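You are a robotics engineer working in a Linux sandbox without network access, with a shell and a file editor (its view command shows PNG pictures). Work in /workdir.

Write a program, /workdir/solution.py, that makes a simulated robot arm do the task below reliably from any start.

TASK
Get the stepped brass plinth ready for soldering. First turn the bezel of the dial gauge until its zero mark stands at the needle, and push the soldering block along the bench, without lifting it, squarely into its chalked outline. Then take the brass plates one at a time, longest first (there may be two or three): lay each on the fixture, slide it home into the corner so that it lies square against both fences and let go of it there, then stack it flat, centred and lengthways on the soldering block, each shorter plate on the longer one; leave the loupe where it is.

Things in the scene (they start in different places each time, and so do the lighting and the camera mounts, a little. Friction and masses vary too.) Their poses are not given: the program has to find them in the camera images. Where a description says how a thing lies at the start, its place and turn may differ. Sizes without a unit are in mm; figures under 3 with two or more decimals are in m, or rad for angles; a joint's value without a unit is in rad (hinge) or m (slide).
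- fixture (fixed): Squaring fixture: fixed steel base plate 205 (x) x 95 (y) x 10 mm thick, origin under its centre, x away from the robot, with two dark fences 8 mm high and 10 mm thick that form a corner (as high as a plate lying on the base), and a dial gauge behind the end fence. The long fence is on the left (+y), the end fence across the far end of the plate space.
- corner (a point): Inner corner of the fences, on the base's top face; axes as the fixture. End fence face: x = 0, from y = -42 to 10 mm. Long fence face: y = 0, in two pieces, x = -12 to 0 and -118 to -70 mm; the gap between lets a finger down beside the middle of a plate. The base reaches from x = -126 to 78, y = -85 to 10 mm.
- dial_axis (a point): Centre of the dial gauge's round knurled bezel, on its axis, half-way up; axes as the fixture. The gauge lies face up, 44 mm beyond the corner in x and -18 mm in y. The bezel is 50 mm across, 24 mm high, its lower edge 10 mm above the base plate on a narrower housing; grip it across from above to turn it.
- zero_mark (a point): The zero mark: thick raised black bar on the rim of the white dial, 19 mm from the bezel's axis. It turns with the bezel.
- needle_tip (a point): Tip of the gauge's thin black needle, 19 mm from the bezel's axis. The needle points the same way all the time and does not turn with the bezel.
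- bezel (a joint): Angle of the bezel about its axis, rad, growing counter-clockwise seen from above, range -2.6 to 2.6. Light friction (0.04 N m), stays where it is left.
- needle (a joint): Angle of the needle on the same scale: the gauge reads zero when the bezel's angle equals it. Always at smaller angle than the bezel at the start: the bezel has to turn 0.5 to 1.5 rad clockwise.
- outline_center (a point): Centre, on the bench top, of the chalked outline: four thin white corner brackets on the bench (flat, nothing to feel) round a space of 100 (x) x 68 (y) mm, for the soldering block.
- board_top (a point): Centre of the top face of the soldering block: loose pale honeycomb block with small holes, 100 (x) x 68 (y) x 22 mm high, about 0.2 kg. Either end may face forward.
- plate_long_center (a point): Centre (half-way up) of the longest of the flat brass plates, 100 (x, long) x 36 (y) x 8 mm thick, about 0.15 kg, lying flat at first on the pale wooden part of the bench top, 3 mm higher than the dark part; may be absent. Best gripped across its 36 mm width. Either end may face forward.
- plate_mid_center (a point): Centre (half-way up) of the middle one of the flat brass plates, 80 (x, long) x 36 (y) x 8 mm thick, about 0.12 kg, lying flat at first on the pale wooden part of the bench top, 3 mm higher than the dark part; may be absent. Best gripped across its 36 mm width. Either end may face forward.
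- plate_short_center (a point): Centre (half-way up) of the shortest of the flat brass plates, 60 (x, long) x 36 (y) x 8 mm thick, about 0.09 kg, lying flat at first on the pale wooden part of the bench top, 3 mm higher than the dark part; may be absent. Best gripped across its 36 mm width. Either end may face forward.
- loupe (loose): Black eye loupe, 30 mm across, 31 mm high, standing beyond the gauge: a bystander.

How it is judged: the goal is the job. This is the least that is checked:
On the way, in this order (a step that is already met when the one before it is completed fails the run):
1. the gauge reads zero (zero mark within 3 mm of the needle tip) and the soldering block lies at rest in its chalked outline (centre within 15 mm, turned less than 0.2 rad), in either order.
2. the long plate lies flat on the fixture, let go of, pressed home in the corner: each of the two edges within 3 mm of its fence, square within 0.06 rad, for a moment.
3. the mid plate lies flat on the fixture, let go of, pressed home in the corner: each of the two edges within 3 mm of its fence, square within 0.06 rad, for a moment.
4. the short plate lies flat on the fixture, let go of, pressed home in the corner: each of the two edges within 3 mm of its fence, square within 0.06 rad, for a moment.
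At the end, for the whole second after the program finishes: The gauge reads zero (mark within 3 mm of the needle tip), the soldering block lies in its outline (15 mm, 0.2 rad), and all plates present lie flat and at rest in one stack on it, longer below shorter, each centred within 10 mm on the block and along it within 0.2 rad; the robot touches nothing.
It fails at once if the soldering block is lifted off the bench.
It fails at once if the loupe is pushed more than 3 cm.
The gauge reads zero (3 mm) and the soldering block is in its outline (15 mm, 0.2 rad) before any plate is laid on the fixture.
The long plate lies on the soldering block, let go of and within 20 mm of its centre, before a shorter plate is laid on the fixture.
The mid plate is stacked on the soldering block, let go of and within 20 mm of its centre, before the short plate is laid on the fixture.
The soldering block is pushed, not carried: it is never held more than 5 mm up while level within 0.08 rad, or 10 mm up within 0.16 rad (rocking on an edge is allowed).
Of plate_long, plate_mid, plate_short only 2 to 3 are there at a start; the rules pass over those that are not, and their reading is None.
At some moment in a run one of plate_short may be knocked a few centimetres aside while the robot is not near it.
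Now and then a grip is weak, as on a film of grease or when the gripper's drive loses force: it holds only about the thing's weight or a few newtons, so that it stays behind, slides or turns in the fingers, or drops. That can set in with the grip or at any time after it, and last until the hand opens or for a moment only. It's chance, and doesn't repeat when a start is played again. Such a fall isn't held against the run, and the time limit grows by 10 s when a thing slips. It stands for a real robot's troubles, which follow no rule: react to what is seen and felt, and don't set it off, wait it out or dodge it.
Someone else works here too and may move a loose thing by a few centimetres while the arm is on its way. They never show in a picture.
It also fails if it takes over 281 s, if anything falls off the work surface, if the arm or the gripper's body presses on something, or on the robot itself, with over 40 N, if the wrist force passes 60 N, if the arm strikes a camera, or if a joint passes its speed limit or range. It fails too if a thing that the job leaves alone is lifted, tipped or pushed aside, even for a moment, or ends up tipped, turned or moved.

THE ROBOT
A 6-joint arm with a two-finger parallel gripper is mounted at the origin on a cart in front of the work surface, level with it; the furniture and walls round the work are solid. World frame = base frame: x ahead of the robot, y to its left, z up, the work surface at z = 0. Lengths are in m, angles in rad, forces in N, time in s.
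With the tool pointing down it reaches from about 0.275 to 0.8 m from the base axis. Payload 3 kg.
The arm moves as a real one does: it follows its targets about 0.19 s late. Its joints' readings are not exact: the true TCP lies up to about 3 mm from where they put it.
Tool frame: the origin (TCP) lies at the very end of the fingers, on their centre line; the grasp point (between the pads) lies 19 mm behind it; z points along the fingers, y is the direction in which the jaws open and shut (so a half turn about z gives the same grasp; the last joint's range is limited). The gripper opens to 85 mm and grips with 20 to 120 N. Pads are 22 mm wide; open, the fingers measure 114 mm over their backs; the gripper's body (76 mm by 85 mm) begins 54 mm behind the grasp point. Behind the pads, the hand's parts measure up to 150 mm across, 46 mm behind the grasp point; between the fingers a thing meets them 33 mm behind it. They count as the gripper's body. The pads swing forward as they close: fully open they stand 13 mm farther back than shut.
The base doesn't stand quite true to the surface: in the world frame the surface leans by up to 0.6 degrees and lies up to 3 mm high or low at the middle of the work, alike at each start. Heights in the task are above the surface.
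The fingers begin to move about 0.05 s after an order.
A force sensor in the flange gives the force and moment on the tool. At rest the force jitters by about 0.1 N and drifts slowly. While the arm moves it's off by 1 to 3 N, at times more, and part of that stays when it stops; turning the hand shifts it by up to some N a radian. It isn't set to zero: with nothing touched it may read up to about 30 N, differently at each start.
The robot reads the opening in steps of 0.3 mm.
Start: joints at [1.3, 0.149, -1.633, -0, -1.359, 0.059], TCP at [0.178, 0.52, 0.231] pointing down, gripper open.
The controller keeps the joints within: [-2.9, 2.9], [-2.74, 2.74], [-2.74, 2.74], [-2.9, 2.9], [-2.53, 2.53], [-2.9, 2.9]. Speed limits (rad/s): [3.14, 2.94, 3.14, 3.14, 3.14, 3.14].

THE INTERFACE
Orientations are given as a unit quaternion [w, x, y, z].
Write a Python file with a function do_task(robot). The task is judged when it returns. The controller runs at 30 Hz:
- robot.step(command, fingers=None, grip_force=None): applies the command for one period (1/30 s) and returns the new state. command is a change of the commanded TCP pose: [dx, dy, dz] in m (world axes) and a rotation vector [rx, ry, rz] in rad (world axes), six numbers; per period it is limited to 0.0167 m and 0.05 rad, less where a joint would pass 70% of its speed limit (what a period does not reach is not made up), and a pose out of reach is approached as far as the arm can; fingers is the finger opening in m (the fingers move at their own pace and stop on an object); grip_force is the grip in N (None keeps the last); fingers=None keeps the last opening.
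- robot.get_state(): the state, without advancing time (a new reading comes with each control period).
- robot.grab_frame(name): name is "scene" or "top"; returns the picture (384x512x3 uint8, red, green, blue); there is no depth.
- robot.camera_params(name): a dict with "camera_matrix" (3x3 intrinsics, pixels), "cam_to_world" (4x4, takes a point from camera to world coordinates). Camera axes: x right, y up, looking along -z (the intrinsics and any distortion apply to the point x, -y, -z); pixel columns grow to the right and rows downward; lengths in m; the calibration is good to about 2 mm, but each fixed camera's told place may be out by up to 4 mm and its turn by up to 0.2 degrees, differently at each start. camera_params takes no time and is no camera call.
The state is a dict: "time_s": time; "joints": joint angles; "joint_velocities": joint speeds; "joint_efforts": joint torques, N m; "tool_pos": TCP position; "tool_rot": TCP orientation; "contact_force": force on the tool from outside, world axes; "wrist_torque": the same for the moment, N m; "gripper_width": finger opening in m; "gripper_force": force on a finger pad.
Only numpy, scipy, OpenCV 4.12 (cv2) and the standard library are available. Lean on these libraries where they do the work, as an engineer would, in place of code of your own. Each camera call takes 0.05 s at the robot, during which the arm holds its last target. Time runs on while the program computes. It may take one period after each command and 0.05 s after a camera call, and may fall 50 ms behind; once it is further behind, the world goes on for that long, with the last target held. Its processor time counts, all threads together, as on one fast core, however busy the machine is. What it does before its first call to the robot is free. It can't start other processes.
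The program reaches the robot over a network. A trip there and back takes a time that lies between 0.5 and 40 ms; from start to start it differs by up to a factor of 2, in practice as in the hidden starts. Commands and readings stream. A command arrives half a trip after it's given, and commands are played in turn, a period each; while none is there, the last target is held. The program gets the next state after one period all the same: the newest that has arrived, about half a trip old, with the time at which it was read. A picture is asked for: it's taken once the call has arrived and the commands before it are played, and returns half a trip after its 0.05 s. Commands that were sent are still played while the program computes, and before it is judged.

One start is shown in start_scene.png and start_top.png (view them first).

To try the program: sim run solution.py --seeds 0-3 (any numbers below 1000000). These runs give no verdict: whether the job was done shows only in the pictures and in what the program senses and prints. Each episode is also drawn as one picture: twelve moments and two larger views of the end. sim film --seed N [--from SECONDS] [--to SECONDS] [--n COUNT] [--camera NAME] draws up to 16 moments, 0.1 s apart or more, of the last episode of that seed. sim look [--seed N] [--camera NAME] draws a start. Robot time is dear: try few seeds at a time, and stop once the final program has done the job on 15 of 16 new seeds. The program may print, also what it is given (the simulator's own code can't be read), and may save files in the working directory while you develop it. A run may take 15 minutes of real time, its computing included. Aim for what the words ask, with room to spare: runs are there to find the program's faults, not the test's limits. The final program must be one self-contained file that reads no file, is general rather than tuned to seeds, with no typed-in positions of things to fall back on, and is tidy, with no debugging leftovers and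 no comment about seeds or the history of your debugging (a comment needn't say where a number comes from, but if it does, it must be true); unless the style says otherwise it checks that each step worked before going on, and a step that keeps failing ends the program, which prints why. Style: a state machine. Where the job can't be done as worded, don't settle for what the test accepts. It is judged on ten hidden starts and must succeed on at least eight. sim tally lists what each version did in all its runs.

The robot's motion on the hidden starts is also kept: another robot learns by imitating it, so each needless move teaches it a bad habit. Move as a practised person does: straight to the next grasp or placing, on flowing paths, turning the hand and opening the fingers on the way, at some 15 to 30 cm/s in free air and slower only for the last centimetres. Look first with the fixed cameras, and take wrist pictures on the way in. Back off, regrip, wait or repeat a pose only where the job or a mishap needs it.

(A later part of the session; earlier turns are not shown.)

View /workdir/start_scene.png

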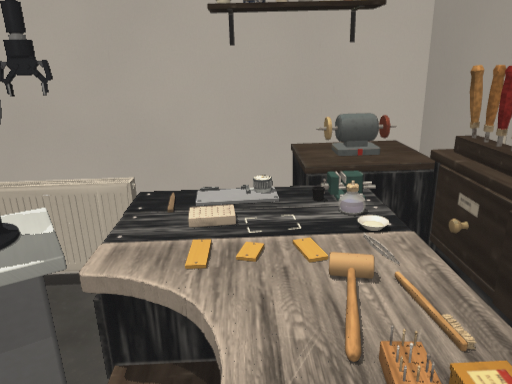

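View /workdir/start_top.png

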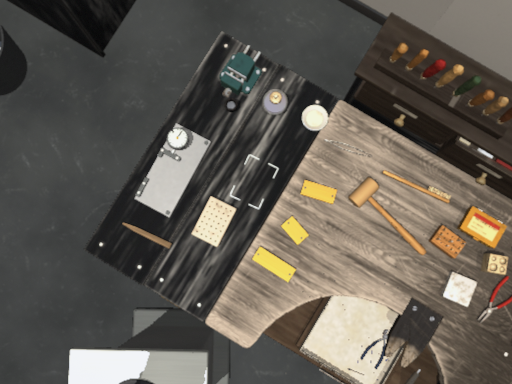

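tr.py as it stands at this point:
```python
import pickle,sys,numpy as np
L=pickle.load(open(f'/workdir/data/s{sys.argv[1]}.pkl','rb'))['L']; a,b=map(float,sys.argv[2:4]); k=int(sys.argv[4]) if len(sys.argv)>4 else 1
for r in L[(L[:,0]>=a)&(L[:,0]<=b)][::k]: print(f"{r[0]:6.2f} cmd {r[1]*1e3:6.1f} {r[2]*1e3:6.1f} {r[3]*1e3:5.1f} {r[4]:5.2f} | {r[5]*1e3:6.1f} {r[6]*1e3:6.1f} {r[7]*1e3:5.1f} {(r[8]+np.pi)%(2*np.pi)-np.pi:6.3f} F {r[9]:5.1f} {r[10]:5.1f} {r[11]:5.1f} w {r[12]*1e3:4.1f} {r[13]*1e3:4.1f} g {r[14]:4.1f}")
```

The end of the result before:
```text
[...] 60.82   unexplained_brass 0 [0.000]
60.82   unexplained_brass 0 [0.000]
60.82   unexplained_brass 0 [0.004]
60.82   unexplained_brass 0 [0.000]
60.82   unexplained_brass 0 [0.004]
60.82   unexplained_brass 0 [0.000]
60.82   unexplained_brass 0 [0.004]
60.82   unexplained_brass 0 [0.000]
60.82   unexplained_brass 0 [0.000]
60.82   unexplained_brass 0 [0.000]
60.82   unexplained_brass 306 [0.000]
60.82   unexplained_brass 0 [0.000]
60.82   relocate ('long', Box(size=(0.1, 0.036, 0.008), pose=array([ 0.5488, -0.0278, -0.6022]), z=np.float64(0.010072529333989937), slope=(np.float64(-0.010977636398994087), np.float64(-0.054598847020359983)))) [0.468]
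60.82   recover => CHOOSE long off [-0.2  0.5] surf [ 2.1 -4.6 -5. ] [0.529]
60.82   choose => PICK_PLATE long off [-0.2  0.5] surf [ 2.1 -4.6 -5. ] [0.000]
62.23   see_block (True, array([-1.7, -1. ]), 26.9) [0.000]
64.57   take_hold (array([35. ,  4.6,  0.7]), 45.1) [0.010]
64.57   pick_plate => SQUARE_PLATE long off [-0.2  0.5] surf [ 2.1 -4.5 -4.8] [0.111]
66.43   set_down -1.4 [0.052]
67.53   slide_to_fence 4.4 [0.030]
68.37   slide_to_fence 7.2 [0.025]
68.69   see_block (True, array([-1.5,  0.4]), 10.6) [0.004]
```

```bash
cd /workdir; python3 tr.py 7 14.9 16.5; echo;  python3 tr.py 7 23.1 30.7 4; echo;  python3 tr.py 7 35.2 40 3
```

```text
 14.92 cmd  342.6 -309.0   7.4 -1.89 |  342.7 -308.7   2.2 -1.888 F  -4.0  -8.3  16.5 w 56.0 55.9 g  7.8
 14.95 cmd  342.6 -309.0   7.4 -1.89 |  342.7 -308.7   2.2 -1.888 F  -4.2  -8.3  15.9 w 56.0 55.9 g  7.9
 14.98 cmd  342.6 -309.0   7.4 -1.89 |  342.7 -308.8   2.2 -1.888 F  -4.0  -8.6  16.3 w 56.0 55.9 g  8.0
 15.02 cmd  342.6 -309.0   7.4 -1.89 |  342.7 -308.7   2.2 -1.888 F  -4.2  -8.3  16.5 w 56.0 55.9 g  8.0
 15.05 cmd  342.6 -309.0   7.4 -1.89 |  342.7 -308.7   2.2 -1.888 F  -4.4  -8.4  16.2 w 56.0 55.9 g  8.0
 15.08 cmd  342.6 -309.0   7.4 -1.89 |  342.7 -308.7   2.2 -1.888 F  -4.3  -8.5  16.6 w 56.0 55.9 g  7.9
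 15.12 cmd  342.6 -309.0   7.4 -1.89 |  342.7 -308.7   2.3 -1.888 F  -1.9 -10.7   9.0 w 56.0 55.9 g  4.2
 15.15 cmd  342.6 -309.0   7.4 -1.89 |  342.6 -308.6   2.4 -1.888 F  -3.1  -9.2   1.3 w 56.0 55.9 g  0.7
 15.18 cmd  342.6 -309.0   7.4 -1.89 |  342.4 -308.5   2.5 -1.888 F  -3.9  -9.4   0.2 w 56.0 55.9 g  0.0
 15.22 cmd  342.6 -309.0   7.4 -1.89 |  342.1 -308.2   2.6 -1.888 F  -3.6  -9.2   0.1 w 56.0 55.9 g  0.0
 15.25 cmd  342.6 -309.0   7.4 -1.89 |  341.8 -308.0   2.9 -1.888 F  -4.1  -8.7  -0.0 w 55.7 55.9 g  0.0
 15.28 cmd  342.6 -309.0   7.4 -1.89 |  341.6 -307.8   3.4 -1.888 F  -4.0  -9.0   0.7 w 54.2 55.9 g  0.0
 15.32 cmd  342.6 -309.0   7.4 -1.89 |  341.6 -307.8   3.9 -1.888 F  -3.5  -8.9   0.8 w 51.9 55.9 g  0.0
 15.35 cmd  342.6 -309.0   7.4 -1.89 |  341.6 -307.9   4.4 -1.888 F  -4.2  -9.4   0.6 w 49.1 54.6 g  0.0
 15.38 cmd  342.6 -309.0   7.4 -1.89 |  341.7 -308.0   4.9 -1.888 F  -4.1  -9.0   1.0 w 45.8 52.5 g  0.0
 15.42 cmd  342.6 -309.0   7.4 -1.89 |  341.9 -308.0   5.4 -1.888 F  -4.2  -8.4   0.0 w 42.3 50.0 g  0.0
 15.45 cmd  342.6 -309.0   7.4 -1.89 |  341.9 -308.1   5.8 -1.888 F  -4.2  -8.0   0.2 w 38.7 47.0 g  0.0
 15.48 cmd  342.6 -309.0   7.4 -1.89 |  342.0 -308.1   6.1 -1.888 F  -4.1  -8.7   0.6 w  0.0 43.6 g  0.0
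 15.52 cmd  342.6 -309.0   7.4 -1.89 |  342.0 -308.2   6.4 -1.888 F  -4.5  -8.1   0.4 w  0.0 39.9 g  0.0
 15.55 cmd  342.6 -309.0   7.4 -1.89 |  342.1 -308.2   6.6 -1.888 F  -3.6  -8.4   2.7 w  0.0 36.5 g  1.9
 15.58 cmd  342.6 -309.0   7.4 -1.89 |  342.2 -308.3   6.9 -1.888 F  -3.3  -8.7   2.0 w  0.0 35.0 g 30.7
 15.62 cmd  342.6 -309.0   7.4 -1.89 |  342.2 -308.3   7.0 -1.888 F  -4.8  -8.9  -1.1 w  0.0 35.0 g 30.4
 15.65 cmd  342.6 -309.0   7.4 -1.89 |  342.2 -308.3   7.0 -1.888 F  -4.7  -8.4  -0.9 w  0.0 35.0 g 30.4
 15.68 cmd  342.6 -309.0   8.3 -1.89 |  342.2 -308.3   7.1 -1.888 F  -4.6  -8.6  -0.7 w  0.0 35.0 g 30.4
 15.72 cmd  342.6 -309.0   9.2 -1.89 |  342.2 -308.3   7.1 -1.888 F  -4.6  -9.0  -0.6 w  0.0 35.0 g 30.4
 15.75 cmd  342.6 -309.0  11.3 -1.89 |  342.1 -308.3   7.1 -1.888 F  -4.3  -8.9  -1.0 w  0.0 35.0 g 30.4
 15.78 cmd  342.6 -309.0  14.5 -1.89 |  342.0 -308.1   7.2 -1.888 F  -4.2  -8.5  -1.0 w  0.0 35.0 g 30.3
 15.82 cmd  342.6 -309.0  18.4 -1.89 |  341.8 -308.0   7.5 -1.888 F  -4.5  -7.9  -1.6 w  0.0 35.0 g 30.3
 15.85 cmd  342.7 -308.9  23.3 -1.89 |  341.6 -307.9   8.0 -1.888 F  -4.4  -7.5  -1.1 w  0.0 35.0 g 30.3
 15.88 cmd  343.0 -308.4  29.0 -1.89 |  341.4 -307.7   9.0 -1.888 F  -4.3  -7.9  -1.3 w  0.0 35.0 g 28.8
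 15.92 cmd  343.8 -307.4  35.5 -1.88 |  341.1 -307.4  10.4 -1.888 F  -3.6  -8.3  -1.9 w  0.0 35.3 g 21.0
 15.95 cmd  345.3 -305.4  42.4 -1.87 |  340.7 -307.1  12.5 -1.888 F  -4.6  -9.1  -1.3 w  0.0 35.3 g 19.2
 15.98 cmd  347.4 -302.5  48.6 -1.86 |  340.1 -306.7  15.3 -1.888 F  -4.9  -8.4  -1.2 w  0.0 35.3 g 17.3
 16.02 cmd  350.2 -298.9  54.0 -1.84 |  339.7 -306.4  19.1 -1.888 F  -5.9  -8.2  -0.9 w  0.0 35.3 g 10.2
 16.05 cmd  353.6 -294.3  58.5 -1.82 |  339.7 -306.4  23.8 -1.888 F  -5.4  -9.0   1.0 w  0.0 31.6 g  0.0
 16.08 cmd  357.7 -288.8  62.2 -1.80 |  340.1 -306.4  29.3 -1.887 F  -5.3  -9.5   0.9 w  0.0 26.1 g  0.0
 16.12 cmd  357.7 -288.8  62.2 -1.80 |  341.1 -305.8  35.1 -1.881 F  -4.7  -8.2   1.0 w 36.1 20.9 g  0.0
 16.15 cmd  357.7 -288.8  62.2 -1.80 |  342.7 -304.4  40.9 -1.872 F  -4.4  -8.4   1.5 w 36.1 15.3 g  0.0
 16.18 cmd  357.7 -288.8  62.2 -1.80 |  344.9 -302.3  46.3 -1.860 F  -3.7  -8.7   1.2 w 36.1 16.6 g  0.0
 16.22 cmd  357.7 -288.8  62.2 -1.80 |  347.3 -299.9  51.0 -1.847 F  -4.5  -8.9   0.1 w 36.1 21.2 g  0.0
 16.25 cmd  357.7 -288.8  62.2 -1.80 |  349.6 -297.6  54.9 -1.836 F  -4.5  -7.8   0.4 w 36.1 26.1 g  0.0
 16.28 cmd  357.7 -288.8  62.2 -1.80 |  351.7 -295.7  57.7 -1.827 F  -3.6  -8.1   0.5 w 36.1 31.0 g  0.0
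 16.32 cmd  357.7 -288.8  62.2 -1.80 |  353.3 -294.1  59.6 -1.819 F  -3.9  -8.6   0.3 w 36.1 35.3 g  0.0
 16.35 cmd  357.7 -288.8  63.1 -1.80 |  354.5 -292.8  60.7 -1.813 F  -4.2  -9.5  -0.4 w 36.1 35.9 g  0.0
 16.38 cmd  357.7 -288.8  64.0 -1.80 |  355.2 -291.7  61.3 -1.809 F  -3.5  -8.3   1.0 w 36.1 36.2 g  0.0
 16.42 cmd  357.7 -288.8  66.1 -1.80 |  355.7 -290.8  61.6 -1.806 F  -3.9  -8.8   0.5 w 36.1 36.2 g  0.0
 16.45 cmd  357.7 -288.8  69.1 -1.80 |  356.0 -290.1  61.8 -1.803 F  -3.4  -8.9   0.4 w 36.1 36.2 g  0.0
 16.48 cmd  357.7 -288.8  73.0 -1.80 |  356.1 -289.6  62.0 -1.801 F  -3.5  -8.5   0.7 w 36.1 36.2 g  0.0

 23.12 cmd  339.4 -307.9   7.3 -1.88 |  338.9 -307.2   6.2 -1.882 F  -4.4  -8.5   0.8 w  0.0 43.0 g  0.0
 23.26 cmd  339.4 -307.9   7.3 -1.88 |  339.0 -307.3   7.0 -1.882 F  -3.7  -8.8  -0.7 w  0.0 35.0 g 30.1
 23.39 cmd  339.4 -307.9  11.3 -1.88 |  339.0 -307.3   7.1 -1.882 F  -4.1  -8.6  -1.5 w  0.0 35.0 g 30.0
 23.52 cmd  339.8 -307.4  29.0 -1.88 |  338.3 -306.7   9.0 -1.882 F  -3.9  -8.4  -2.6 w  0.0 35.0 g 30.0
 23.66 cmd  347.1 -297.8  54.0 -1.84 |  336.5 -305.3  19.0 -1.882 F  -3.9  -9.6  -1.0 w  0.0 35.0 g 30.0
 23.79 cmd  365.1 -274.2  66.9 -1.73 |  339.3 -303.1  40.6 -1.866 F  -5.5  -9.6  -1.6 w  0.0 35.0 g 30.0
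 23.93 cmd  387.2 -245.3  68.0 -1.59 |  352.3 -288.6  59.0 -1.792 F  -5.0  -9.8  -0.8 w  0.0 35.0 g 30.0
 24.06 cmd  409.2 -216.3  68.0 -1.46 |  372.0 -264.0  66.4 -1.676 F  -3.5  -9.3  -0.7 w  0.0 35.0 g 29.0
 24.19 cmd  431.3 -187.3  68.0 -1.33 |  394.3 -236.6  70.2 -1.547 F  -1.9 -10.2  -0.1 w  0.0 35.0 g 27.5
 24.32 cmd  453.4 -158.4  68.0 -1.19 |  417.6 -208.5  72.8 -1.415 F  -3.2  -9.7   0.3 w  0.0 35.0 g 27.5
 24.46 cmd  475.4 -129.4  68.0 -1.06 |  439.8 -179.8  73.0 -1.281 F  -3.5 -11.7  -0.9 w  0.0 35.0 g 27.5
 24.59 cmd  496.0 -102.3  68.0 -0.94 |  462.2 -151.1  73.2 -1.148 F  -2.6 -10.0  -1.7 w  0.0 35.0 g 27.5
 24.73 cmd  514.2  -78.6  68.0 -0.83 |  483.8 -123.3  73.4 -1.019 F  -2.2 -10.8  -1.3 w  0.0 35.0 g 27.5
 24.86 cmd  529.7  -58.2  66.0 -0.73 |  503.4  -97.9  73.5 -0.903 F  -1.6  -9.2   0.3 w  0.0 35.0 g 27.5
 24.99 cmd  541.9  -42.1  58.8 -0.66 |  520.6  -75.6  72.7 -0.800 F  -1.4 -10.6  -1.0 w  0.0 35.0 g 27.5
 25.12 cmd  549.0  -32.9  45.8 -0.62 |  533.9  -57.1  68.2 -0.716 F  -0.8  -9.9  -0.9 w  0.0 35.0 g 27.5
 25.26 cmd  550.7  -30.6  32.7 -0.61 |  543.2  -43.2  57.3 -0.655 F  -0.8  -9.6   1.3 w  0.0 35.0 g 27.5
 25.39 cmd  550.7  -30.5  23.4 -0.60 |  548.2  -34.9  41.7 -0.622 F   0.1 -10.8  -0.3 w  0.0 35.0 g 27.5
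 25.52 cmd  550.7  -30.5  18.6 -0.60 |  549.6  -31.8  29.5 -0.610 F  -0.5 -10.0  -0.1 w  0.0 35.0 g 27.5
 25.66 cmd  550.7  -30.5  17.0 -0.60 |  550.9  -30.9  22.7 -0.607 F  -0.4 -11.0  -0.7 w  0.0 35.0 g 27.5
 25.79 cmd  550.7  -30.5  16.2 -0.60 |  551.6  -30.5  19.6 -0.606 F  -1.3  -9.7  -1.0 w  0.0 35.0 g 27.5
 25.93 cmd  550.7  -30.5  15.4 -0.60 |  552.0  -30.4  18.4 -0.605 F  -0.6 -10.0  -1.3 w  0.0 35.0 g 27.5
 26.06 cmd  550.7  -30.5  14.6 -0.60 |  552.2  -30.3  17.6 -0.605 F  -1.0 -10.3  -0.9 w  0.0 35.0 g 27.5
 26.19 cmd  550.7  -30.5  13.8 -0.60 |  552.4  -30.3  16.7 -0.605 F  -1.3  -9.8  -0.9 w  0.0 35.0 g 27.5
 26.32 cmd  550.7  -30.5  13.0 -0.60 |  552.5  -30.3  15.9 -0.605 F  -1.3  -9.4  -1.1 w  0.0 35.0 g 27.5
 26.46 cmd  550.7  -30.5  12.2 -0.60 |  552.5  -30.3  15.1 -0.605 F  -0.4  -9.6  -1.0 w  0.0 35.0 g 27.5
 26.59 cmd  550.7  -30.5  11.4 -0.60 |  551.3  -30.3  13.5 -0.605 F  -0.5  -9.9  -0.7 w  0.0 35.0 g 27.5
 26.73 cmd  550.7  -30.5  10.6 -0.60 |  551.0  -30.3  12.5 -0.605 F   0.0 -10.1  -1.0 w  0.0 35.0 g 27.5
 26.86 cmd  550.7  -30.5   9.8 -0.60 |  551.1  -30.3  11.9 -0.605 F  -0.5 -10.3   3.2 w  0.0 35.0 g 27.5
 26.99 cmd  550.7  -30.5   9.1 -0.60 |  551.1  -30.3  11.3 -0.605 F  -1.6 -11.6   3.2 w  0.0 35.0 g 27.5
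 27.12 cmd  550.7  -30.5  10.0 -0.60 |  551.2  -30.3  10.5 -0.605 F  -2.3 -12.3  11.7 w  0.0 35.3 g 29.6
 27.26 cmd  550.7  -30.5  11.5 -0.60 |  551.2  -30.3  10.5 -0.605 F  -1.9 -11.4  14.1 w  0.0 35.3 g 27.6
 27.39 cmd  551.2  -30.4  11.5 -0.60 |  551.2  -30.3  10.5 -0.605 F  -2.2 -11.1  13.9 w  0.0 35.3 g 27.5
 27.52 cmd  552.1  -30.0  11.5 -0.60 |  551.2  -30.3  10.5 -0.605 F  -1.8 -11.3  13.9 w  0.0 35.3 g 27.5
 27.66 cmd  553.0  -29.7  11.5 -0.60 |  551.2  -30.3  10.5 -0.605 F  -2.5 -11.2  14.1 w  0.0 35.3 g 27.5
 27.79 cmd  553.9  -29.4  11.5 -0.60 |  551.2  -30.3  10.5 -0.605 F  -2.2 -11.1  14.0 w  0.0 35.3 g 27.5
 27.93 cmd  554.8  -29.0  11.5 -0.60 |  551.5  -29.8  10.4 -0.604 F  -2.1 -11.5  18.6 w  0.0 35.3 g 27.9
 28.06 cmd  555.7  -28.7  11.5 -0.60 |  552.7  -29.1  10.4 -0.603 F  -1.5 -10.7  18.3 w  0.0 35.3 g 27.6
 28.19 cmd  556.6  -28.4  11.5 -0.60 |  553.8  -28.8  10.4 -0.602 F  -2.8 -10.9  18.6 w  0.0 35.3 g 27.5
 28.32 cmd  557.5  -28.0  11.5 -0.60 |  555.0  -28.4  10.4 -0.601 F  -1.7 -10.5  18.0 w  0.0 35.3 g 27.5
 28.46 cmd  558.4  -27.7  11.5 -0.60 |  555.5  -28.2  10.4 -0.601 F  -4.2 -12.0  19.3 w  0.0 35.3 g 27.5
 28.59 cmd  559.3  -27.4  11.5 -0.60 |  556.0  -28.2  10.3 -0.602 F  -4.9 -12.5  20.2 w  0.0 35.6 g 27.7
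 28.73 cmd  558.1  -29.6  11.5 -0.60 |  556.5  -28.5  10.3 -0.602 F  -7.1 -15.1  21.9 w  0.0 35.6 g 27.7
 28.86 cmd  558.1  -29.6  11.5 -0.60 |  556.6  -28.6  10.3 -0.601 F  -6.9 -15.8  22.8 w  0.0 35.6 g 27.6
 28.99 cmd  558.5  -29.9  11.5 -0.60 |  556.6  -28.6  10.3 -0.601 F  -7.2 -15.7  22.4 w  0.0 35.6 g 27.5
 29.12 cmd  559.2  -30.4  11.5 -0.60 |  556.6  -28.6  10.3 -0.601 F  -7.2 -15.6  22.5 w  0.0 35.6 g 27.5
 29.26 cmd  559.8  -30.8  11.5 -0.60 |  556.6  -28.6  10.3 -0.601 F  -6.8 -15.6  22.3 w  0.0 35.6 g 27.4
 29.39 cmd  560.5  -31.3  11.5 -0.60 |  556.8  -28.7  10.3 -0.600 F  -8.8 -18.9  23.9 w  0.0 35.6 g 28.2
 29.52 cmd  561.1  -31.7  11.5 -0.60 |  557.2  -28.9  10.3 -0.599 F -10.0 -19.6  24.5 w  0.0 35.6 g 27.4
 29.66 cmd  561.8  -32.2  11.5 -0.60 |  557.6  -29.1  10.3 -0.597 F -12.4 -23.3  25.9 w  0.0 35.6 g 27.6
 29.79 cmd  562.4  -32.6  11.5 -0.60 |  557.8  -29.2  10.3 -0.597 F -14.6 -25.9  27.9 w  0.0 35.6 g 27.8
 29.93 cmd  563.1  -33.1  11.5 -0.60 |  558.5  -29.7  10.3 -0.597 F -13.4 -24.4  26.8 w  0.0 35.6 g 26.4
 30.06 cmd  563.7  -33.5  11.5 -0.60 |  559.3  -30.2  10.3 -0.597 F -13.7 -24.7  27.9 w  0.0 35.6 g 26.8
 30.19 cmd  564.2  -33.9  11.5 -0.60 |  559.9  -30.7  10.3 -0.597 F -13.2 -23.7  27.2 w  0.0 35.6 g 26.2
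 30.32 cmd  564.2  -33.9  11.5 -0.60 |  560.5  -31.0  10.3 -0.597 F -13.8 -24.4  27.2 w  0.0 35.6 g 26.6
 30.46 cmd  564.2  -33.9  11.5 -0.60 |  560.7  -31.2  10.3 -0.597 F -13.3 -24.1  27.6 w 48.0 35.6 g 26.5

 35.23 cmd  555.4  -31.0  12.3 -0.55 |  555.7  -30.5   7.2 -0.547 F   1.3 -10.7  10.6 w 56.0 55.9 g  5.0
 35.33 cmd  555.4  -31.0  12.3 -0.55 |  555.7  -30.5   7.2 -0.547 F   1.3 -11.0  11.1 w 56.0 55.9 g  5.0
 35.42 cmd  555.4  -31.0  12.3 -0.55 |  555.7  -30.5   7.2 -0.546 F   3.5 -10.7   9.8 w 56.0 55.9 g  4.4
 35.52 cmd  555.4  -31.0  12.3 -0.55 |  555.7  -30.5   7.2 -0.546 F   3.5 -10.4   9.5 w 56.0 55.9 g  4.4
 35.62 cmd  555.4  -31.0  12.3 -0.55 |  555.7  -30.5   7.2 -0.546 F   3.4 -10.3   9.6 w 56.0 55.9 g  4.4
 35.73 cmd  555.4  -31.0  12.3 -0.55 |  555.7  -30.5   7.2 -0.546 F   3.1 -10.6   9.6 w 56.0 55.9 g  4.4
 35.83 cmd  555.4  -31.0  12.3 -0.55 |  555.4  -31.0   7.5 -0.546 F  -9.8 -28.1  32.8 w  0.0 53.7 g 16.1
 35.92 cmd  555.4  -31.0  12.3 -0.55 |  555.4  -31.6   9.8 -0.546 F  -4.8 -10.0  46.1 w  0.0 39.3 g 22.9
 36.02 cmd  555.4  -31.0  12.3 -0.55 |  555.7  -31.4  10.3 -0.546 F  -1.2  -1.2  29.7 w  0.0 35.3 g 40.4
 36.12 cmd  553.4  -31.0  13.7 -0.58 |  555.7  -31.4  10.3 -0.546 F  -1.4  -0.2  30.5 w  0.0 35.3 g 40.6
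 36.23 cmd  551.7  -31.0  14.8 -0.60 |  555.7  -31.5  10.4 -0.553 F   0.8  -5.2  16.6 w  0.0 35.3 g 38.6
 36.33 cmd  551.5  -31.0  14.5 -0.60 |  554.7  -31.6  10.5 -0.573 F   3.7 -10.4   5.2 w  0.0 35.3 g 33.1
 36.42 cmd  551.5  -31.0  13.9 -0.60 |  552.8  -31.5  10.6 -0.590 F   0.1 -10.2   0.1 w  0.0 35.3 g 30.3
 36.52 cmd  551.5  -31.0  13.3 -0.60 |  551.1  -31.5  11.0 -0.599 F   0.0  -9.8  -0.7 w  0.0 35.3 g 29.6
 36.62 cmd  551.5  -31.0  12.7 -0.60 |  551.1  -31.5  12.1 -0.602 F  -1.0 -10.4  -0.7 w  0.0 35.3 g 29.6
 36.73 cmd  551.5  -31.0  12.1 -0.60 |  551.4  -31.6  12.7 -0.604 F  -0.6  -9.7  -0.7 w  0.0 35.3 g 29.6
 36.83 cmd  551.5  -31.0  11.6 -0.60 |  551.4  -31.6  12.8 -0.604 F  -0.7  -9.7  -1.0 w  0.0 35.3 g 29.6
 36.92 cmd  551.5  -31.0  11.0 -0.60 |  551.4  -31.6  12.8 -0.605 F  -0.5  -9.9  -1.1 w  0.0 35.3 g 29.6
 37.02 cmd  551.5  -31.0  10.4 -0.60 |  551.4  -31.6  12.8 -0.605 F  -0.7 -10.2  -1.0 w  0.0 35.3 g 29.6
 37.12 cmd  551.5  -31.0   9.8 -0.60 |  551.4  -31.6  12.8 -0.605 F  -0.7 -10.0  -0.8 w  0.0 35.3 g 29.6
 37.23 cmd  551.5  -31.0   9.2 -0.60 |  551.4  -31.5  12.7 -0.605 F  -0.2 -10.1  -0.7 w  0.0 35.3 g 29.6
 37.33 cmd  551.5  -31.0   8.6 -0.60 |  551.5  -31.5  12.3 -0.605 F  -0.7 -10.2  -0.8 w  0.0 35.3 g 29.6
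 37.42 cmd  551.5  -31.0   8.0 -0.60 |  552.1  -31.5  12.2 -0.605 F  -0.7  -9.7  -0.2 w  0.0 35.3 g 29.6
 37.52 cmd  551.5  -31.0   7.4 -0.60 |  552.3  -31.5  11.6 -0.605 F  -1.0  -9.6  -0.8 w  0.0 35.3 g 29.6
 37.62 cmd  551.5  -31.0   9.2 -0.60 |  552.1  -31.6  10.4 -0.605 F  -2.3  -9.3  26.2 w  0.0 35.3 g 44.7
 37.73 cmd  551.5  -31.0  11.4 -0.60 |  552.1  -31.6  10.4 -0.605 F  -2.5  -9.4  28.8 w  0.0 35.3 g 45.8
 37.83 cmd  551.5  -31.0  11.4 -0.60 |  552.1  -31.6  10.4 -0.605 F  -2.7  -9.6  29.0 w  0.0 35.3 g 45.8
 37.92 cmd  552.1  -30.8  11.4 -0.60 |  552.1  -31.6  10.4 -0.605 F  -2.7  -9.2  29.1 w  0.0 35.3 g 45.8
 38.02 cmd  552.8  -30.5  11.4 -0.60 |  552.1  -31.6  10.4 -0.605 F  -2.5  -9.1  28.8 w  0.0 35.3 g 45.8
 38.12 cmd  553.5  -30.3  11.4 -0.60 |  552.1  -31.6  10.4 -0.606 F  -2.4  -9.4  28.9 w  0.0 35.3 g 45.7
 38.23 cmd  554.2  -30.0  11.4 -0.60 |  552.1  -31.6  10.4 -0.606 F  -3.2  -9.5  27.0 w  0.0 35.3 g 44.7
 38.33 cmd  554.8  -29.8  11.4 -0.60 |  552.1  -31.6  10.5 -0.606 F  -2.0 -10.2  14.0 w  0.0 35.3 g 37.6
 38.42 cmd  555.5  -29.5  11.4 -0.60 |  552.2  -31.6  10.5 -0.607 F  -2.4 -10.5   8.5 w  0.0 35.3 g 34.4
 38.52 cmd  556.2  -29.3  11.4 -0.60 |  552.2  -31.6  10.5 -0.607 F  -4.9 -10.4  12.7 w  0.0 35.3 g 36.6
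 38.62 cmd  556.9  -29.0  11.4 -0.60 |  552.2  -31.6  10.4 -0.608 F  -8.1  -9.6  16.2 w  0.0 35.3 g 38.6
 38.73 cmd  557.5  -28.8  11.4 -0.60 |  552.3  -31.6  10.4 -0.608 F -10.8  -9.0  19.6 w  0.0 35.3 g 40.1
 38.83 cmd  554.6  -33.2  11.4 -0.60 |  552.3  -31.6  10.4 -0.609 F -14.0  -8.6  23.0 w  0.0 35.3 g 41.6
 38.92 cmd  554.6  -33.2  11.4 -0.60 |  552.3  -31.6  10.4 -0.609 F -13.3  -8.7  22.8 w  0.0 35.3 g 41.8
 39.02 cmd  554.8  -33.3  11.4 -0.60 |  552.3  -31.6  10.4 -0.608 F -12.9  -8.4  23.0 w  0.0 35.3 g 41.9
 39.12 cmd  555.3  -33.7  11.4 -0.60 |  552.3  -31.5  10.4 -0.606 F -13.2  -8.5  23.0 w  0.0 35.3 g 42.0
 39.23 cmd  555.8  -34.0  11.4 -0.60 |  552.3  -31.6  10.4 -0.606 F -13.2  -8.8  23.1 w  0.0 35.3 g 42.0
 39.33 cmd  556.3  -34.3  11.4 -0.60 |  552.3  -31.6  10.4 -0.605 F -10.9  -9.2  21.6 w  0.0 35.3 g 42.3
 39.42 cmd  556.8  -34.7  11.4 -0.60 |  552.3  -31.6  10.4 -0.604 F -11.3  -9.5  20.9 w  0.0 35.3 g 41.9
 39.52 cmd  557.3  -35.0  11.4 -0.60 |  552.3  -31.6  10.4 -0.603 F -11.0  -9.8  21.1 w  0.0 35.3 g 41.9
 39.62 cmd  557.8  -35.4  11.4 -0.60 |  552.4  -31.6  10.4 -0.604 F -13.9  -7.7  19.2 w  0.0 35.3 g 40.8
 39.73 cmd  555.2  -33.6  11.4 -0.60 |  552.4  -31.6  10.4 -0.605 F -16.3  -4.7  24.8 w  0.0 35.3 g 43.4
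 39.83 cmd  552.4  -31.6  11.4 -0.60 |  552.4  -31.6  10.4 -0.604 F -16.3  -4.7  27.1 w  0.0 35.3 g 44.5
 39.92 cmd  552.4  -31.6  11.4 -0.60 |  552.4  -31.6  10.4 -0.604 F -13.2  -4.5  32.3 w  0.0 35.3 g 47.2
```

```bash
cd /workdir; python3 tr.py 7 33.5 35.4 2; echo; python3 tr.py 7 44.2 45.7 2; sim tally
```

```bash
cd /workdir; cat > exp2.py <<'E'
import numpy as np, pickle, os
def do_task(robot):
    s=robot.get_state(); cmd=np.r_[s['tool_pos'],2*np.arctan2(s['tool_rot'][2],s['tool_rot'][1])]; L=[]
    def step(t,f=None,g=None):
        nonlocal s,cmd
        d=t-cmd; s=robot.step([*d[:3],0,0,d[3]],f,g); cmd=t.copy()
        L.append(np.r_[s['time_s'],cmd[:3]*1e3,s['tool_pos']*1e3,s['joints']*1e3,s['joint_efforts']])
    def go(t,T,f=None,lin=False):
        a=cmd.copy(); t=np.array(t,float); n=int(T*30)
        for i in range(1,n+1):
            u=i/n; step(a+(t-a)*(u if lin else u*u*(3-2*u)),f)
    go([0.55,-0.03,0.06,-0.6],2.5,0.036); go([0.55,-0.03,0.04,-0.6],.5); go(cmd,1)
    z=np.array([0,0,.001,0]); y=np.array([0,.001,0,0]); x=np.array([.001,0,0,0])
    go(cmd-6*z,1,lin=True); go(cmd,.7); go(cmd+6*z,1,lin=True); go(cmd,.7); go(cmd-6*z,1,lin=True); go(cmd+3*z,.07,lin=True); go(cmd,1.5)
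    go(cmd+6*y,1,lin=True); go(cmd,.5);go(cmd+6*x,1,lin=True); go(cmd,.5); go(cmd-6*x,1,lin=True); go(cmd,.5)
    pickle.dump(np.array(L),open('data/x2.pkl','wb'))
E
sim run exp2.py --seeds 7; python3 - <<'E'
import pickle,numpy as np
np.set_printoptions(precision=1,suppress=True,linewidth=200,threshold=100000)
L=pickle.load(open('/workdir/data/x2.pkl','rb')); print(L[90::4][:,[0,1,2,3,4,5,6,7,8,9,11,13,14,15,17]])
E
```

```text
 33.51 cmd  553.0  -21.3  62.7 -0.61 |  532.7   19.1  79.8 -0.603 F   1.0 -10.4   0.6 w 56.0 55.9 g  0.0
 33.58 cmd  555.7  -26.4  56.9 -0.61 |  539.8    5.4  75.1 -0.605 F   0.3 -10.1   0.5 w 56.0 55.9 g  0.0
 33.64 cmd  556.5  -28.1  52.4 -0.61 |  545.7   -6.3  69.7 -0.606 F  -2.0 -10.7  -0.3 w 56.0 55.9 g  0.0
 33.71 cmd  556.6  -28.2  50.7 -0.61 |  550.2  -15.2  64.0 -0.607 F  -0.6 -10.5  -0.0 w 56.0 55.9 g  0.0
 33.86 cmd  556.5  -28.3  48.9 -0.60 |  554.3  -24.9  53.7 -0.608 F  -1.4 -10.5   0.8 w 56.0 55.9 g  0.0
 33.92 cmd  556.4  -28.7  43.7 -0.60 |  555.0  -26.2  52.0 -0.607 F  -0.6 -10.0   0.1 w 56.0 55.9 g  0.0
 33.99 cmd  556.2  -29.2  35.9 -0.59 |  555.7  -26.8  50.7 -0.605 F  -0.9  -9.5   0.5 w 56.0 55.9 g  0.0
 34.06 cmd  556.0  -29.6  28.7 -0.58 |  556.8  -27.2  48.5 -0.601 F  -0.7 -10.0   0.5 w 56.0 55.9 g  0.0
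 34.12 cmd  555.8  -30.0  22.5 -0.57 |  558.3  -27.7  44.4 -0.593 F  -0.9 -10.2   2.3 w 56.0 55.9 g  0.0
 34.19 cmd  555.7  -30.4  17.4 -0.56 |  559.8  -28.2  39.0 -0.585 F  -1.8 -10.3   1.2 w 56.0 55.9 g  0.0
 34.26 cmd  555.5  -30.6  13.4 -0.55 |  560.5  -28.7  32.9 -0.577 F  -0.8 -10.4   1.6 w 56.0 55.9 g  0.0
 34.33 cmd  555.5  -30.8  10.4 -0.55 |  559.4  -29.2  26.2 -0.569 F  -0.2 -10.2   0.7 w 56.0 55.9 g  0.0
 34.39 cmd  555.4  -31.0   8.6 -0.55 |  557.8  -29.7  20.2 -0.562 F  -0.9  -9.3   0.1 w 56.0 55.9 g  0.0
 34.46 cmd  555.4  -31.0   7.5 -0.55 |  556.7  -30.0  15.5 -0.557 F   0.0 -10.4  -0.0 w 56.0 55.9 g  0.0
 34.52 cmd  555.4  -31.0   7.1 -0.55 |  556.2  -30.2  12.3 -0.553 F  -0.1 -10.8   0.8 w 56.0 55.9 g  0.0
 34.59 cmd  555.4  -31.0   6.7 -0.55 |  556.0  -30.4  10.2 -0.550 F  -0.9  -9.7   0.7 w 56.0 55.9 g  0.0
 34.66 cmd  555.4  -31.0   6.3 -0.55 |  555.9  -30.5   9.0 -0.548 F  -0.6 -10.1   0.5 w 56.0 55.9 g  0.0
 34.73 cmd  555.4  -31.0   5.9 -0.55 |  555.8  -30.5   8.3 -0.547 F  -1.0  -9.3   0.7 w 56.0 55.9 g  0.0
 34.79 cmd  555.4  -31.0   5.5 -0.55 |  555.8  -30.5   7.7 -0.547 F  -0.8  -9.9   1.1 w 56.0 55.9 g  0.0
 34.86 cmd  555.4  -31.0   5.1 -0.55 |  555.8  -30.5   7.3 -0.547 F  -2.1  -9.9   6.1 w 56.0 55.9 g  2.9
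 34.92 cmd  555.4  -31.0  12.3 -0.55 |  555.8  -30.5   7.2 -0.547 F  -2.5 -10.1  13.2 w 56.0 55.9 g  6.2
 34.99 cmd  555.4  -31.0  12.3 -0.55 |  555.8  -30.5   7.2 -0.547 F  -2.7 -10.1  13.1 w 56.0 55.9 g  6.2
 35.06 cmd  555.4  -31.0  12.3 -0.55 |  555.8  -30.5   7.2 -0.547 F  -2.4 -10.2  13.2 w 56.0 55.9 g  6.2
 35.12 cmd  555.4  -31.0  12.3 -0.55 |  555.8  -30.5   7.2 -0.547 F  -2.4 -10.2  13.2 w 56.0 55.9 g  6.2
 35.19 cmd  555.4  -31.0  12.3 -0.55 |  555.7  -30.5   7.2 -0.547 F   1.3 -10.4  10.9 w 56.0 55.9 g  5.0
 35.26 cmd  555.4  -31.0  12.3 -0.55 |  555.7  -30.5   7.2 -0.547 F   1.5 -10.4  10.9 w 56.0 55.9 g  5.0
 35.33 cmd  555.4  -31.0  12.3 -0.55 |  555.7  -30.5   7.2 -0.547 F   1.3 -11.0  11.1 w 56.0 55.9 g  5.0
 35.39 cmd  555.4  -31.0  12.3 -0.55 |  555.7  -30.5   7.2 -0.546 F   3.4 -10.3   9.4 w 56.0 55.9 g  4.4

 44.22 cmd  552.3  -30.8   6.5 -0.66 |  552.8  -30.7   9.1 -0.655 F  -0.3 -10.1   0.5 w 56.0 55.9 g  0.0
 44.28 cmd  552.3  -30.8   6.2 -0.66 |  552.8  -30.7   8.5 -0.655 F  -0.2 -10.2   1.1 w 56.0 55.9 g  0.0
 44.35 cmd  552.3  -30.8   5.8 -0.66 |  552.7  -30.7   8.0 -0.655 F  -0.8 -10.3   1.6 w 56.0 55.9 g  0.0
 44.42 cmd  552.3  -30.8   5.4 -0.66 |  552.7  -30.7   7.5 -0.655 F  -0.6 -10.0   1.4 w 56.0 55.9 g  0.0
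 44.48 cmd  552.3  -30.8   5.0 -0.66 |  552.6  -30.7   7.2 -0.655 F  -1.3  -9.5  11.9 w 56.0 55.9 g  5.4
 44.55 cmd  552.3  -30.8  12.3 -0.66 |  552.6  -30.7   7.2 -0.655 F  -1.3 -10.0  14.5 w 56.0 55.9 g  6.6
 44.62 cmd  552.3  -30.8  12.3 -0.66 |  552.7  -30.7   7.2 -0.655 F  -1.9  -9.9  14.1 w 56.0 55.9 g  6.6
 44.68 cmd  552.3  -30.8  12.3 -0.66 |  552.6  -30.7   7.2 -0.655 F  -1.3  -9.9  14.3 w 56.0 55.9 g  6.6
 44.75 cmd  552.3  -30.8  12.3 -0.66 |  552.6  -30.7   7.2 -0.655 F  -1.5 -10.0  14.5 w 56.0 55.9 g  6.6
 44.82 cmd  552.3  -30.8  12.3 -0.66 |  552.6  -30.7   7.2 -0.655 F   2.3 -10.1  11.5 w 56.0 55.9 g  5.4
 44.88 cmd  552.3  -30.8  12.3 -0.66 |  552.6  -30.7   7.2 -0.655 F   2.3 -10.2  11.5 w 56.0 55.9 g  5.4
 44.95 cmd  552.3  -30.8  12.3 -0.66 |  552.6  -30.7   7.2 -0.655 F   2.1  -9.8  11.8 w 56.0 55.9 g  5.4
 45.02 cmd  552.3  -30.8  12.3 -0.66 |  552.5  -30.7   7.2 -0.655 F   4.5 -10.4  10.2 w 56.0 55.9 g  4.6
 45.08 cmd  552.3  -30.8  12.3 -0.66 |  552.5  -30.7   7.2 -0.655 F   4.6 -10.1   9.8 w 56.0 55.9 g  4.6
 45.15 cmd  552.3  -30.8  12.3 -0.66 |  552.5  -30.7   7.2 -0.655 F   4.8 -10.5  10.2 w 56.0 55.9 g  4.6
 45.22 cmd  552.3  -30.8  12.3 -0.66 |  552.5  -30.7   7.2 -0.655 F   4.4 -10.5  10.1 w 56.0 55.9 g  4.6
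 45.28 cmd  552.3  -30.8  12.3 -0.66 |  552.5  -30.7   7.2 -0.655 F   4.2 -10.8  10.1 w 56.0 55.9 g  4.6
 45.35 cmd  552.3  -30.8  12.3 -0.66 |  552.5  -30.7   7.2 -0.655 F   4.7 -10.3  10.2 w 56.0 55.9 g  4.7
 45.42 cmd  552.3  -30.8  12.3 -0.66 |  552.5  -30.7   7.2 -0.655 F   4.5 -10.4  10.2 w  0.0 55.9 g  4.6
 45.48 cmd  552.3  -30.8  12.3 -0.66 |  552.0  -31.2   8.3 -0.654 F  -8.1 -19.0  47.6 w  0.0 49.1 g 23.0
 45.55 cmd  552.3  -30.8  12.3 -0.66 |  552.2  -32.0   9.8 -0.655 F  -5.3 -28.7  39.8 w  0.0 39.3 g 17.3
 45.62 cmd  552.3  -30.8  12.3 -0.66 |  552.3  -32.0  10.4 -0.655 F  -0.3 -10.8  30.2 w  0.0 35.0 g 48.6
 45.68 cmd  552.2  -30.8  12.5 -0.65 |  552.3  -32.0  10.4 -0.655 F  -0.2 -12.4  30.2 w  0.0 35.0 g 48.6
version 1, grab.py: 16 runs, on seeds 0-15; peak wrist force 0 N, highest fall 0 mm, largest shift of a thing to be left alone 0 mm
version 2, exp1.py: 2 runs, on seeds 0,7; peak wrist force 63 N, highest fall 0 mm, largest shift of a thing to be left alone 0 mm
version 3, exp1.py: 1 runs, on seeds 7; peak wrist force 26 N, highest fall 0 mm, largest shift of a thing to be left alone 0 mm
version 4, dev.py: 1 runs, on seeds 7; peak wrist force 62 N, highest fall 0 mm, largest shift of a thing to be left alone 0 mm
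version 5, dev.py: 1 runs, on seeds 7; peak wrist force 63 N, highest fall 0 mm, largest shift of a thing to be left alone 0 mm
version 6, dev.py: 1 runs, on seeds 7; peak wrist force 47 N, highest fall 1 mm, largest shift of a thing to be left alone 0 mm
The program as it stands hasn't run.
```

```text
seed 7: ran (15.78 s)
  peaks (forces smoothed over 0.04 s; joint_speed as a share of its limit): {'wrist_N': 0.72, 'joint_speed': 0.29}; upsets: ['plate_short knocked at 13.7 s']
seed 7 drawn, picture: /workdir/pics/film_23_7.png
1 run
[[    3.    550.    -30.     40.    551.6   -29.4    47.5     5.3   340.6 -1799.9  -998.    -11.8    -7.     16.1     2.2]
 [    3.2   550.    -30.     40.    552.4   -29.5    43.6     5.1   347.8 -1800.   -990.2   -11.7    -9.9     9.2     2.1]
 [    3.3   550.    -30.     40.    552.7   -29.6    42.8     4.9   349.3 -1800.   -988.    -11.8    -6.8     3.9     2.2]
 [    3.4   550.    -30.     40.    551.4   -29.7    41.7     4.8   349.3 -1802.5  -987.4   -11.8    -5.6     6.7     2.3]
 [    3.6   550.    -30.     40.    550.7   -29.7    41.1     4.7   349.3 -1803.8  -987.3   -11.8    -4.8     6.4     2.3]
 [    3.7   550.    -30.     40.    550.5   -29.7    41.      4.7   349.3 -1804.2  -987.2   -11.8    -3.8     6.2     2.3]
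 [    3.8   550.    -30.     40.    550.3   -29.7    40.9     4.7   349.3 -1804.4  -987.2   -11.8    -2.8     6.2     2.3]
 [    4.    550.    -30.     40.    550.3   -29.7    40.8     4.7   349.3 -1804.6  -987.2   -11.8    -1.9     6.2     2.3]
 [    4.1   550.    -30.     39.4   550.2   -29.7    40.8     4.7   349.3 -1804.6  -987.2   -11.8    -0.4     6.2     2.3]
 [    4.2   550.    -30.     38.6   550.1   -29.7    40.      4.7   350.7 -1804.7  -986.5   -11.8    -6.4     5.5     2.3]
 [    4.4   550.    -30.     37.8   550.2   -29.7    39.4     4.7   351.8 -1804.6  -985.2   -11.8    -6.      4.3     2.3]
 [    4.5   550.    -30.     37.    550.2   -29.7    38.7     4.7   352.7 -1805.2  -983.7   -11.8    -5.6     6.      2.3]
 [    4.6   550.    -30.     36.2   549.7   -29.7    37.7     4.7   353.7 -1806.2  -982.3   -11.8    -5.9     6.4     2.3]
 [    4.8   550.    -30.     35.4   550.    -29.7    37.1     4.7   354.9 -1806.2  -980.7   -11.8    -5.8     6.      2.3]
 [    4.9   550.    -30.     34.6   550.2   -29.7    36.4     4.7   356.1 -1806.2  -979.2   -11.8    -5.8     5.3     2.3]
 [    5.    550.    -30.     34.    550.3   -29.7    35.7     4.7   357.3 -1806.2  -977.7   -11.8    -5.9     4.2     2.3]
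 [    5.2   550.    -30.     34.    550.2   -29.7    34.9     4.7   358.4 -1806.8  -976.3   -11.8    -6.5     6.1     2.2]
 [    5.3   550.    -30.     34.    549.7   -29.7    34.3     4.7   358.8 -1807.6  -975.9   -11.8    -6.5     6.6     2.3]
 [    5.4   550.    -30.     34.    549.8   -29.7    34.3     4.7   358.8 -1807.6  -975.7   -11.8    -6.3     7.3     2.3]
 [    5.6   550.    -30.     34.    549.8   -29.8    34.3     4.7   358.8 -1807.6  -975.7   -11.8    -6.2     8.      2.3]
 [    5.7   550.    -30.     34.    549.8   -29.7    34.3     4.7   358.8 -1807.6  -975.7   -11.8    -6.2     8.6     2.3]
 [    5.8   550.    -30.     34.8   549.8   -29.7    34.3     4.7   358.8 -1807.6  -975.7   -11.8    -7.5     9.5     2.1]
 [    6.    550.    -30.     35.6   549.8   -29.8    34.3     4.7   358.8 -1807.6  -975.7   -11.8   -12.9    10.8     1.4]
 [    6.1   550.    -30.     36.4   549.8   -29.7    34.3     4.7   358.8 -1807.6  -975.7   -11.8   -21.5    12.6     0.1]
 [    6.2   550.    -30.     37.2   549.8   -29.7    34.3     4.7   358.8 -1807.6  -975.7   -11.8   -33.     14.8    -1.7]
 [    6.4   550.    -30.     38.    549.3   -29.7    34.3     4.7   358.8 -1807.6  -977.3   -11.8   -47.5    17.4    -2.4]
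 [    6.5   550.    -30.     38.8   548.2   -29.8    34.6     4.7   358.2 -1807.6  -981.    -11.8   -56.     20.4    -2.3]
 [    6.6   550.    -30.     39.6   548.4   -29.7    36.6     4.7   354.6 -1807.6  -983.2   -11.8   -51.7    23.9    -2.3]
 [    6.8   550.    -30.     40.    548.5   -29.7    38.2     4.7   351.8 -1807.6  -985.1   -11.7   -51.4    27.7    -2.3]
 [    6.9   550.    -30.     40.    548.5   -29.7    39.      4.7   350.3 -1807.5  -986.5   -11.7   -51.2    30.3    -2.2]
 [    7.    550.    -30.     40.    549.6   -29.7    40.1     4.7   349.9 -1805.6  -986.9   -11.7   -51.5    27.9    -2.3]
 [    7.2   550.    -30.     40.    549.9   -29.7    40.4     4.7   349.8 -1805.1  -987.1   -11.7   -51.8    28.5    -2.2]
 [    7.3   550.    -30.     40.    550.    -29.7    40.4     4.7   349.8 -1804.9  -987.1   -11.7   -51.8    28.5    -2.2]
 [    7.4   550.    -30.     39.8   550.    -29.7    40.5     4.7   349.7 -1804.8  -987.2   -11.7   -51.8    28.5    -2.2]
 [    7.6   550.    -30.     39.    550.    -29.7    40.5     4.7   349.7 -1804.8  -987.2   -11.7   -49.7    28.3    -2. ]
 [    7.7   550.    -30.     38.2   550.1   -29.7    40.5     4.7   349.7 -1804.7  -987.2   -11.7   -43.5    27.6    -1.1]
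 [    7.8   550.    -30.     37.4   550.1   -29.8    40.5     4.7   349.7 -1804.7  -987.2   -11.7   -34.3    26.4     0.3]
 [    8.    550.    -30.     36.6   550.    -29.7    40.5     4.7   349.7 -1804.8  -987.2   -11.7   -22.2    24.8     2.2]
 [    8.1   550.    -30.     35.8   550.9   -29.7    40.5     4.7   349.7 -1804.8  -984.4   -11.7    -7.1    22.8     2.2]
 [    8.2   550.    -30.     35.    551.6   -29.7    39.8     4.7   351.  -1804.8  -981.4   -11.7    -3.3    20.4     2.3]
 [    8.4   550.    -30.     34.2   551.4   -29.7    37.8     4.7   354.6 -1804.8  -979.2   -11.7    -6.5    17.5     2.3]
 [    8.5   550.    -30.     37.    551.3   -29.7    36.4     4.7   357.1 -1804.8  -977.4   -11.7    -9.     14.7     2.1]
 [    8.6   550.    -30.     37.    551.3   -29.7    36.3     4.7   357.3 -1804.8  -977.4   -11.7   -19.9    13.9     0.4]
 [    8.8   550.    -30.     37.    551.3   -29.7    36.3     4.7   357.3 -1804.8  -977.4   -11.7   -27.5    12.6    -1.2]
 [    8.9   550.    -30.     37.    551.3   -29.7    36.3     4.7   357.3 -1804.8  -977.4   -11.7   -34.9    11.1    -2.5]
 [    9.    550.    -30.     37.    550.6   -29.7    36.3     4.7   357.3 -1804.7  -979.5   -11.7   -42.4     9.7    -2.1]
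 [    9.2   550.    -30.     37.    550.4   -29.7    36.3     4.7   357.3 -1804.7  -980.3   -11.7   -50.      8.2    -2.3]
 [    9.3   550.    -30.     37.    550.2   -29.7    36.3     4.7   357.3 -1804.7  -980.9   -11.7   -57.5     6.7    -2.2]
 [    9.4   550.    -30.     37.    550.5   -29.7    37.2     4.7   355.7 -1804.7  -981.1   -11.7   -51.4     5.3    -2.2]
 [    9.6   550.    -30.     37.    550.8   -29.7    37.9     4.7   354.5 -1804.8  -981.3   -11.7   -51.3     3.8    -2.2]
 [    9.7   550.    -30.     37.    550.2   -29.7    37.6     4.7   354.3 -1805.8  -981.3   -11.7   -51.8     6.7    -2.3]
 [    9.8   550.    -30.     37.    549.9   -29.7    37.4     4.7   354.3 -1806.3  -981.3   -11.7   -52.      6.4    -2.3]
 [   10.    550.    -30.     37.    549.9   -29.7    37.4     4.7   354.3 -1806.2  -981.3   -11.7   -52.2     6.3    -2.4]
 [   10.1   550.    -29.2    37.    549.9   -29.7    37.4     4.7   354.3 -1806.2  -981.3   -10.8   -52.5     6.3    -2.4]
 [   10.2   550.    -28.4    37.    549.9   -29.7    37.4     4.7   354.3 -1806.3  -981.3    -7.2   -53.1     6.4    -2.4]
 [   10.4   550.    -27.6    37.    549.9   -29.7    37.4     4.7   354.3 -1806.3  -981.3    -1.8   -53.9     6.4    -2.5]
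 [   10.5   550.    -26.8    37.    549.9   -29.8    37.3     4.7   354.3 -1806.3  -981.3     5.4   -55.      6.2    -2.5]
 [   10.6   550.    -26.     37.    549.9   -29.7    37.4     4.7   354.3 -1806.3  -981.3    14.4   -56.3     5.9    -2.5]
 [   10.8   550.    -25.2    37.    550.    -28.4    37.4     7.2   354.3 -1806.3  -981.3    12.5   -57.5     5.5    -2.5]
 [   10.9   550.    -24.4    37.    550.4   -26.4    38.     10.8   353.1 -1806.3  -981.3    12.    -50.7     5.     -2.4]
 [   11.    550.    -24.     37.    550.5   -24.9    38.1    13.5   353.  -1806.3  -981.3    11.9   -50.4     4.3    -2.4]
 [   11.2   550.    -24.     37.    550.5   -24.     38.1    15.2   352.9 -1806.3  -981.3    11.6   -48.9     3.6    -2.4]
 [   11.3   550.    -24.     37.    549.9   -23.8    37.7    15.6   352.9 -1807.3  -981.3    11.8   -47.3     6.8    -2.4]
 [   11.4   550.    -24.     37.    549.7   -23.7    37.6    15.7   353.  -1807.6  -981.3    11.9   -45.7     6.3    -2.4]
 [   11.6   550.6   -24.     37.    549.7   -23.7    37.6    15.7   352.9 -1807.6  -981.3    11.8   -43.5     7.6    -2.4]
 [   11.7   551.4   -24.     37.    549.7   -23.7    37.6    15.7   353.  -1807.6  -981.3    11.7   -35.     13.     -2.5]
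 [   11.8   552.2   -24.     37.    549.6   -23.7    37.6    15.7   353.  -1807.6  -981.7    11.6   -21.7    21.8    -2.4]
 [   12.    553.    -24.     37.    549.3   -23.7    37.6    15.7   353.  -1807.4  -983.     11.5    -4.     31.4    -2.2]
 [   12.1   553.8   -24.     37.    551.8   -23.7    38.6    15.7   355.1 -1802.3  -983.     11.3    -3.9    28.     -2.5]
 [   12.2   554.6   -24.     37.    553.2   -23.7    38.     15.7   359.4 -1798.1  -983.1    11.2    -6.5    28.4    -2.6]
 [   12.4   555.4   -24.     37.    553.8   -23.7    37.6    15.7   362.4 -1795.   -984.7    10.9    -6.4    28.6    -2.2]
 [   12.5   556.    -24.     37.    555.    -23.7    37.5    15.6   364.6 -1792.3  -984.7    10.7    -6.2    28.6    -2.5]
 [   12.6   556.    -24.     37.    555.9   -23.6    37.5    15.7   366.4 -1789.9  -984.7    10.5    -7.2    28.1    -2.8]
 [   12.8   556.    -24.     37.    555.8   -23.6    37.5    15.7   367.  -1789.1  -986.1    10.2    -6.8    28.4    -2.1]
 [   12.9   556.    -24.     37.    555.8   -23.6    37.5    15.7   367.1 -1789.   -986.1    10.     -6.5    28.5    -1.9]
 [   13.    555.6   -24.     37.    555.9   -23.6    37.5    15.7   367.1 -1788.9  -986.1     9.7    -6.5    28.5    -1.7]
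 [   13.2   554.8   -24.     37.    555.9   -23.6    37.5    15.7   367.2 -1788.9  -986.1     9.5   -11.7    25.3    -1.4]
 [   13.3   554.    -24.     37.    555.9   -23.6    37.5    15.7   367.1 -1788.9  -986.1     9.4   -22.2    18.3    -0.9]
 [   13.4   553.2   -24.     37.    555.9   -23.6    37.6    15.6   367.1 -1788.9  -986.1     9.2   -37.      8.2    -0.1]
 [   13.6   552.4   -24.     37.    554.8   -23.7    36.8    15.7   367.1 -1790.7  -986.1     9.1   -56.3     4.7     0.9]
 [   13.7   551.6   -24.     37.    552.2   -23.7    36.     15.7   364.5 -1796.2  -986.1     9.    -54.3     6.8     2. ]
 [   13.8   550.8   -24.     37.    551.4   -23.7    37.     15.7   360.  -1799.7  -985.4     9.    -51.6     6.1     2.5]
 [   14.    550.    -24.     37.    551.2   -23.7    37.5    15.6   356.9 -1802.6  -983.1     8.9   -51.9     6.      2.2]
 [   14.1   550.    -24.     37.    550.4   -23.7    37.5    15.7   354.8 -1805.2  -982.2     8.9   -51.4     6.5     2.3]
 [   14.2   550.    -24.     37.    550.1   -23.7    37.6    15.7   353.8 -1806.4  -981.7     8.9   -51.4     6.3     2.3]
 [   14.4   550.    -24.     37.    550.1   -23.7    37.6    15.7   353.7 -1806.6  -981.4     8.8   -51.8     6.1     2.3]]
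```

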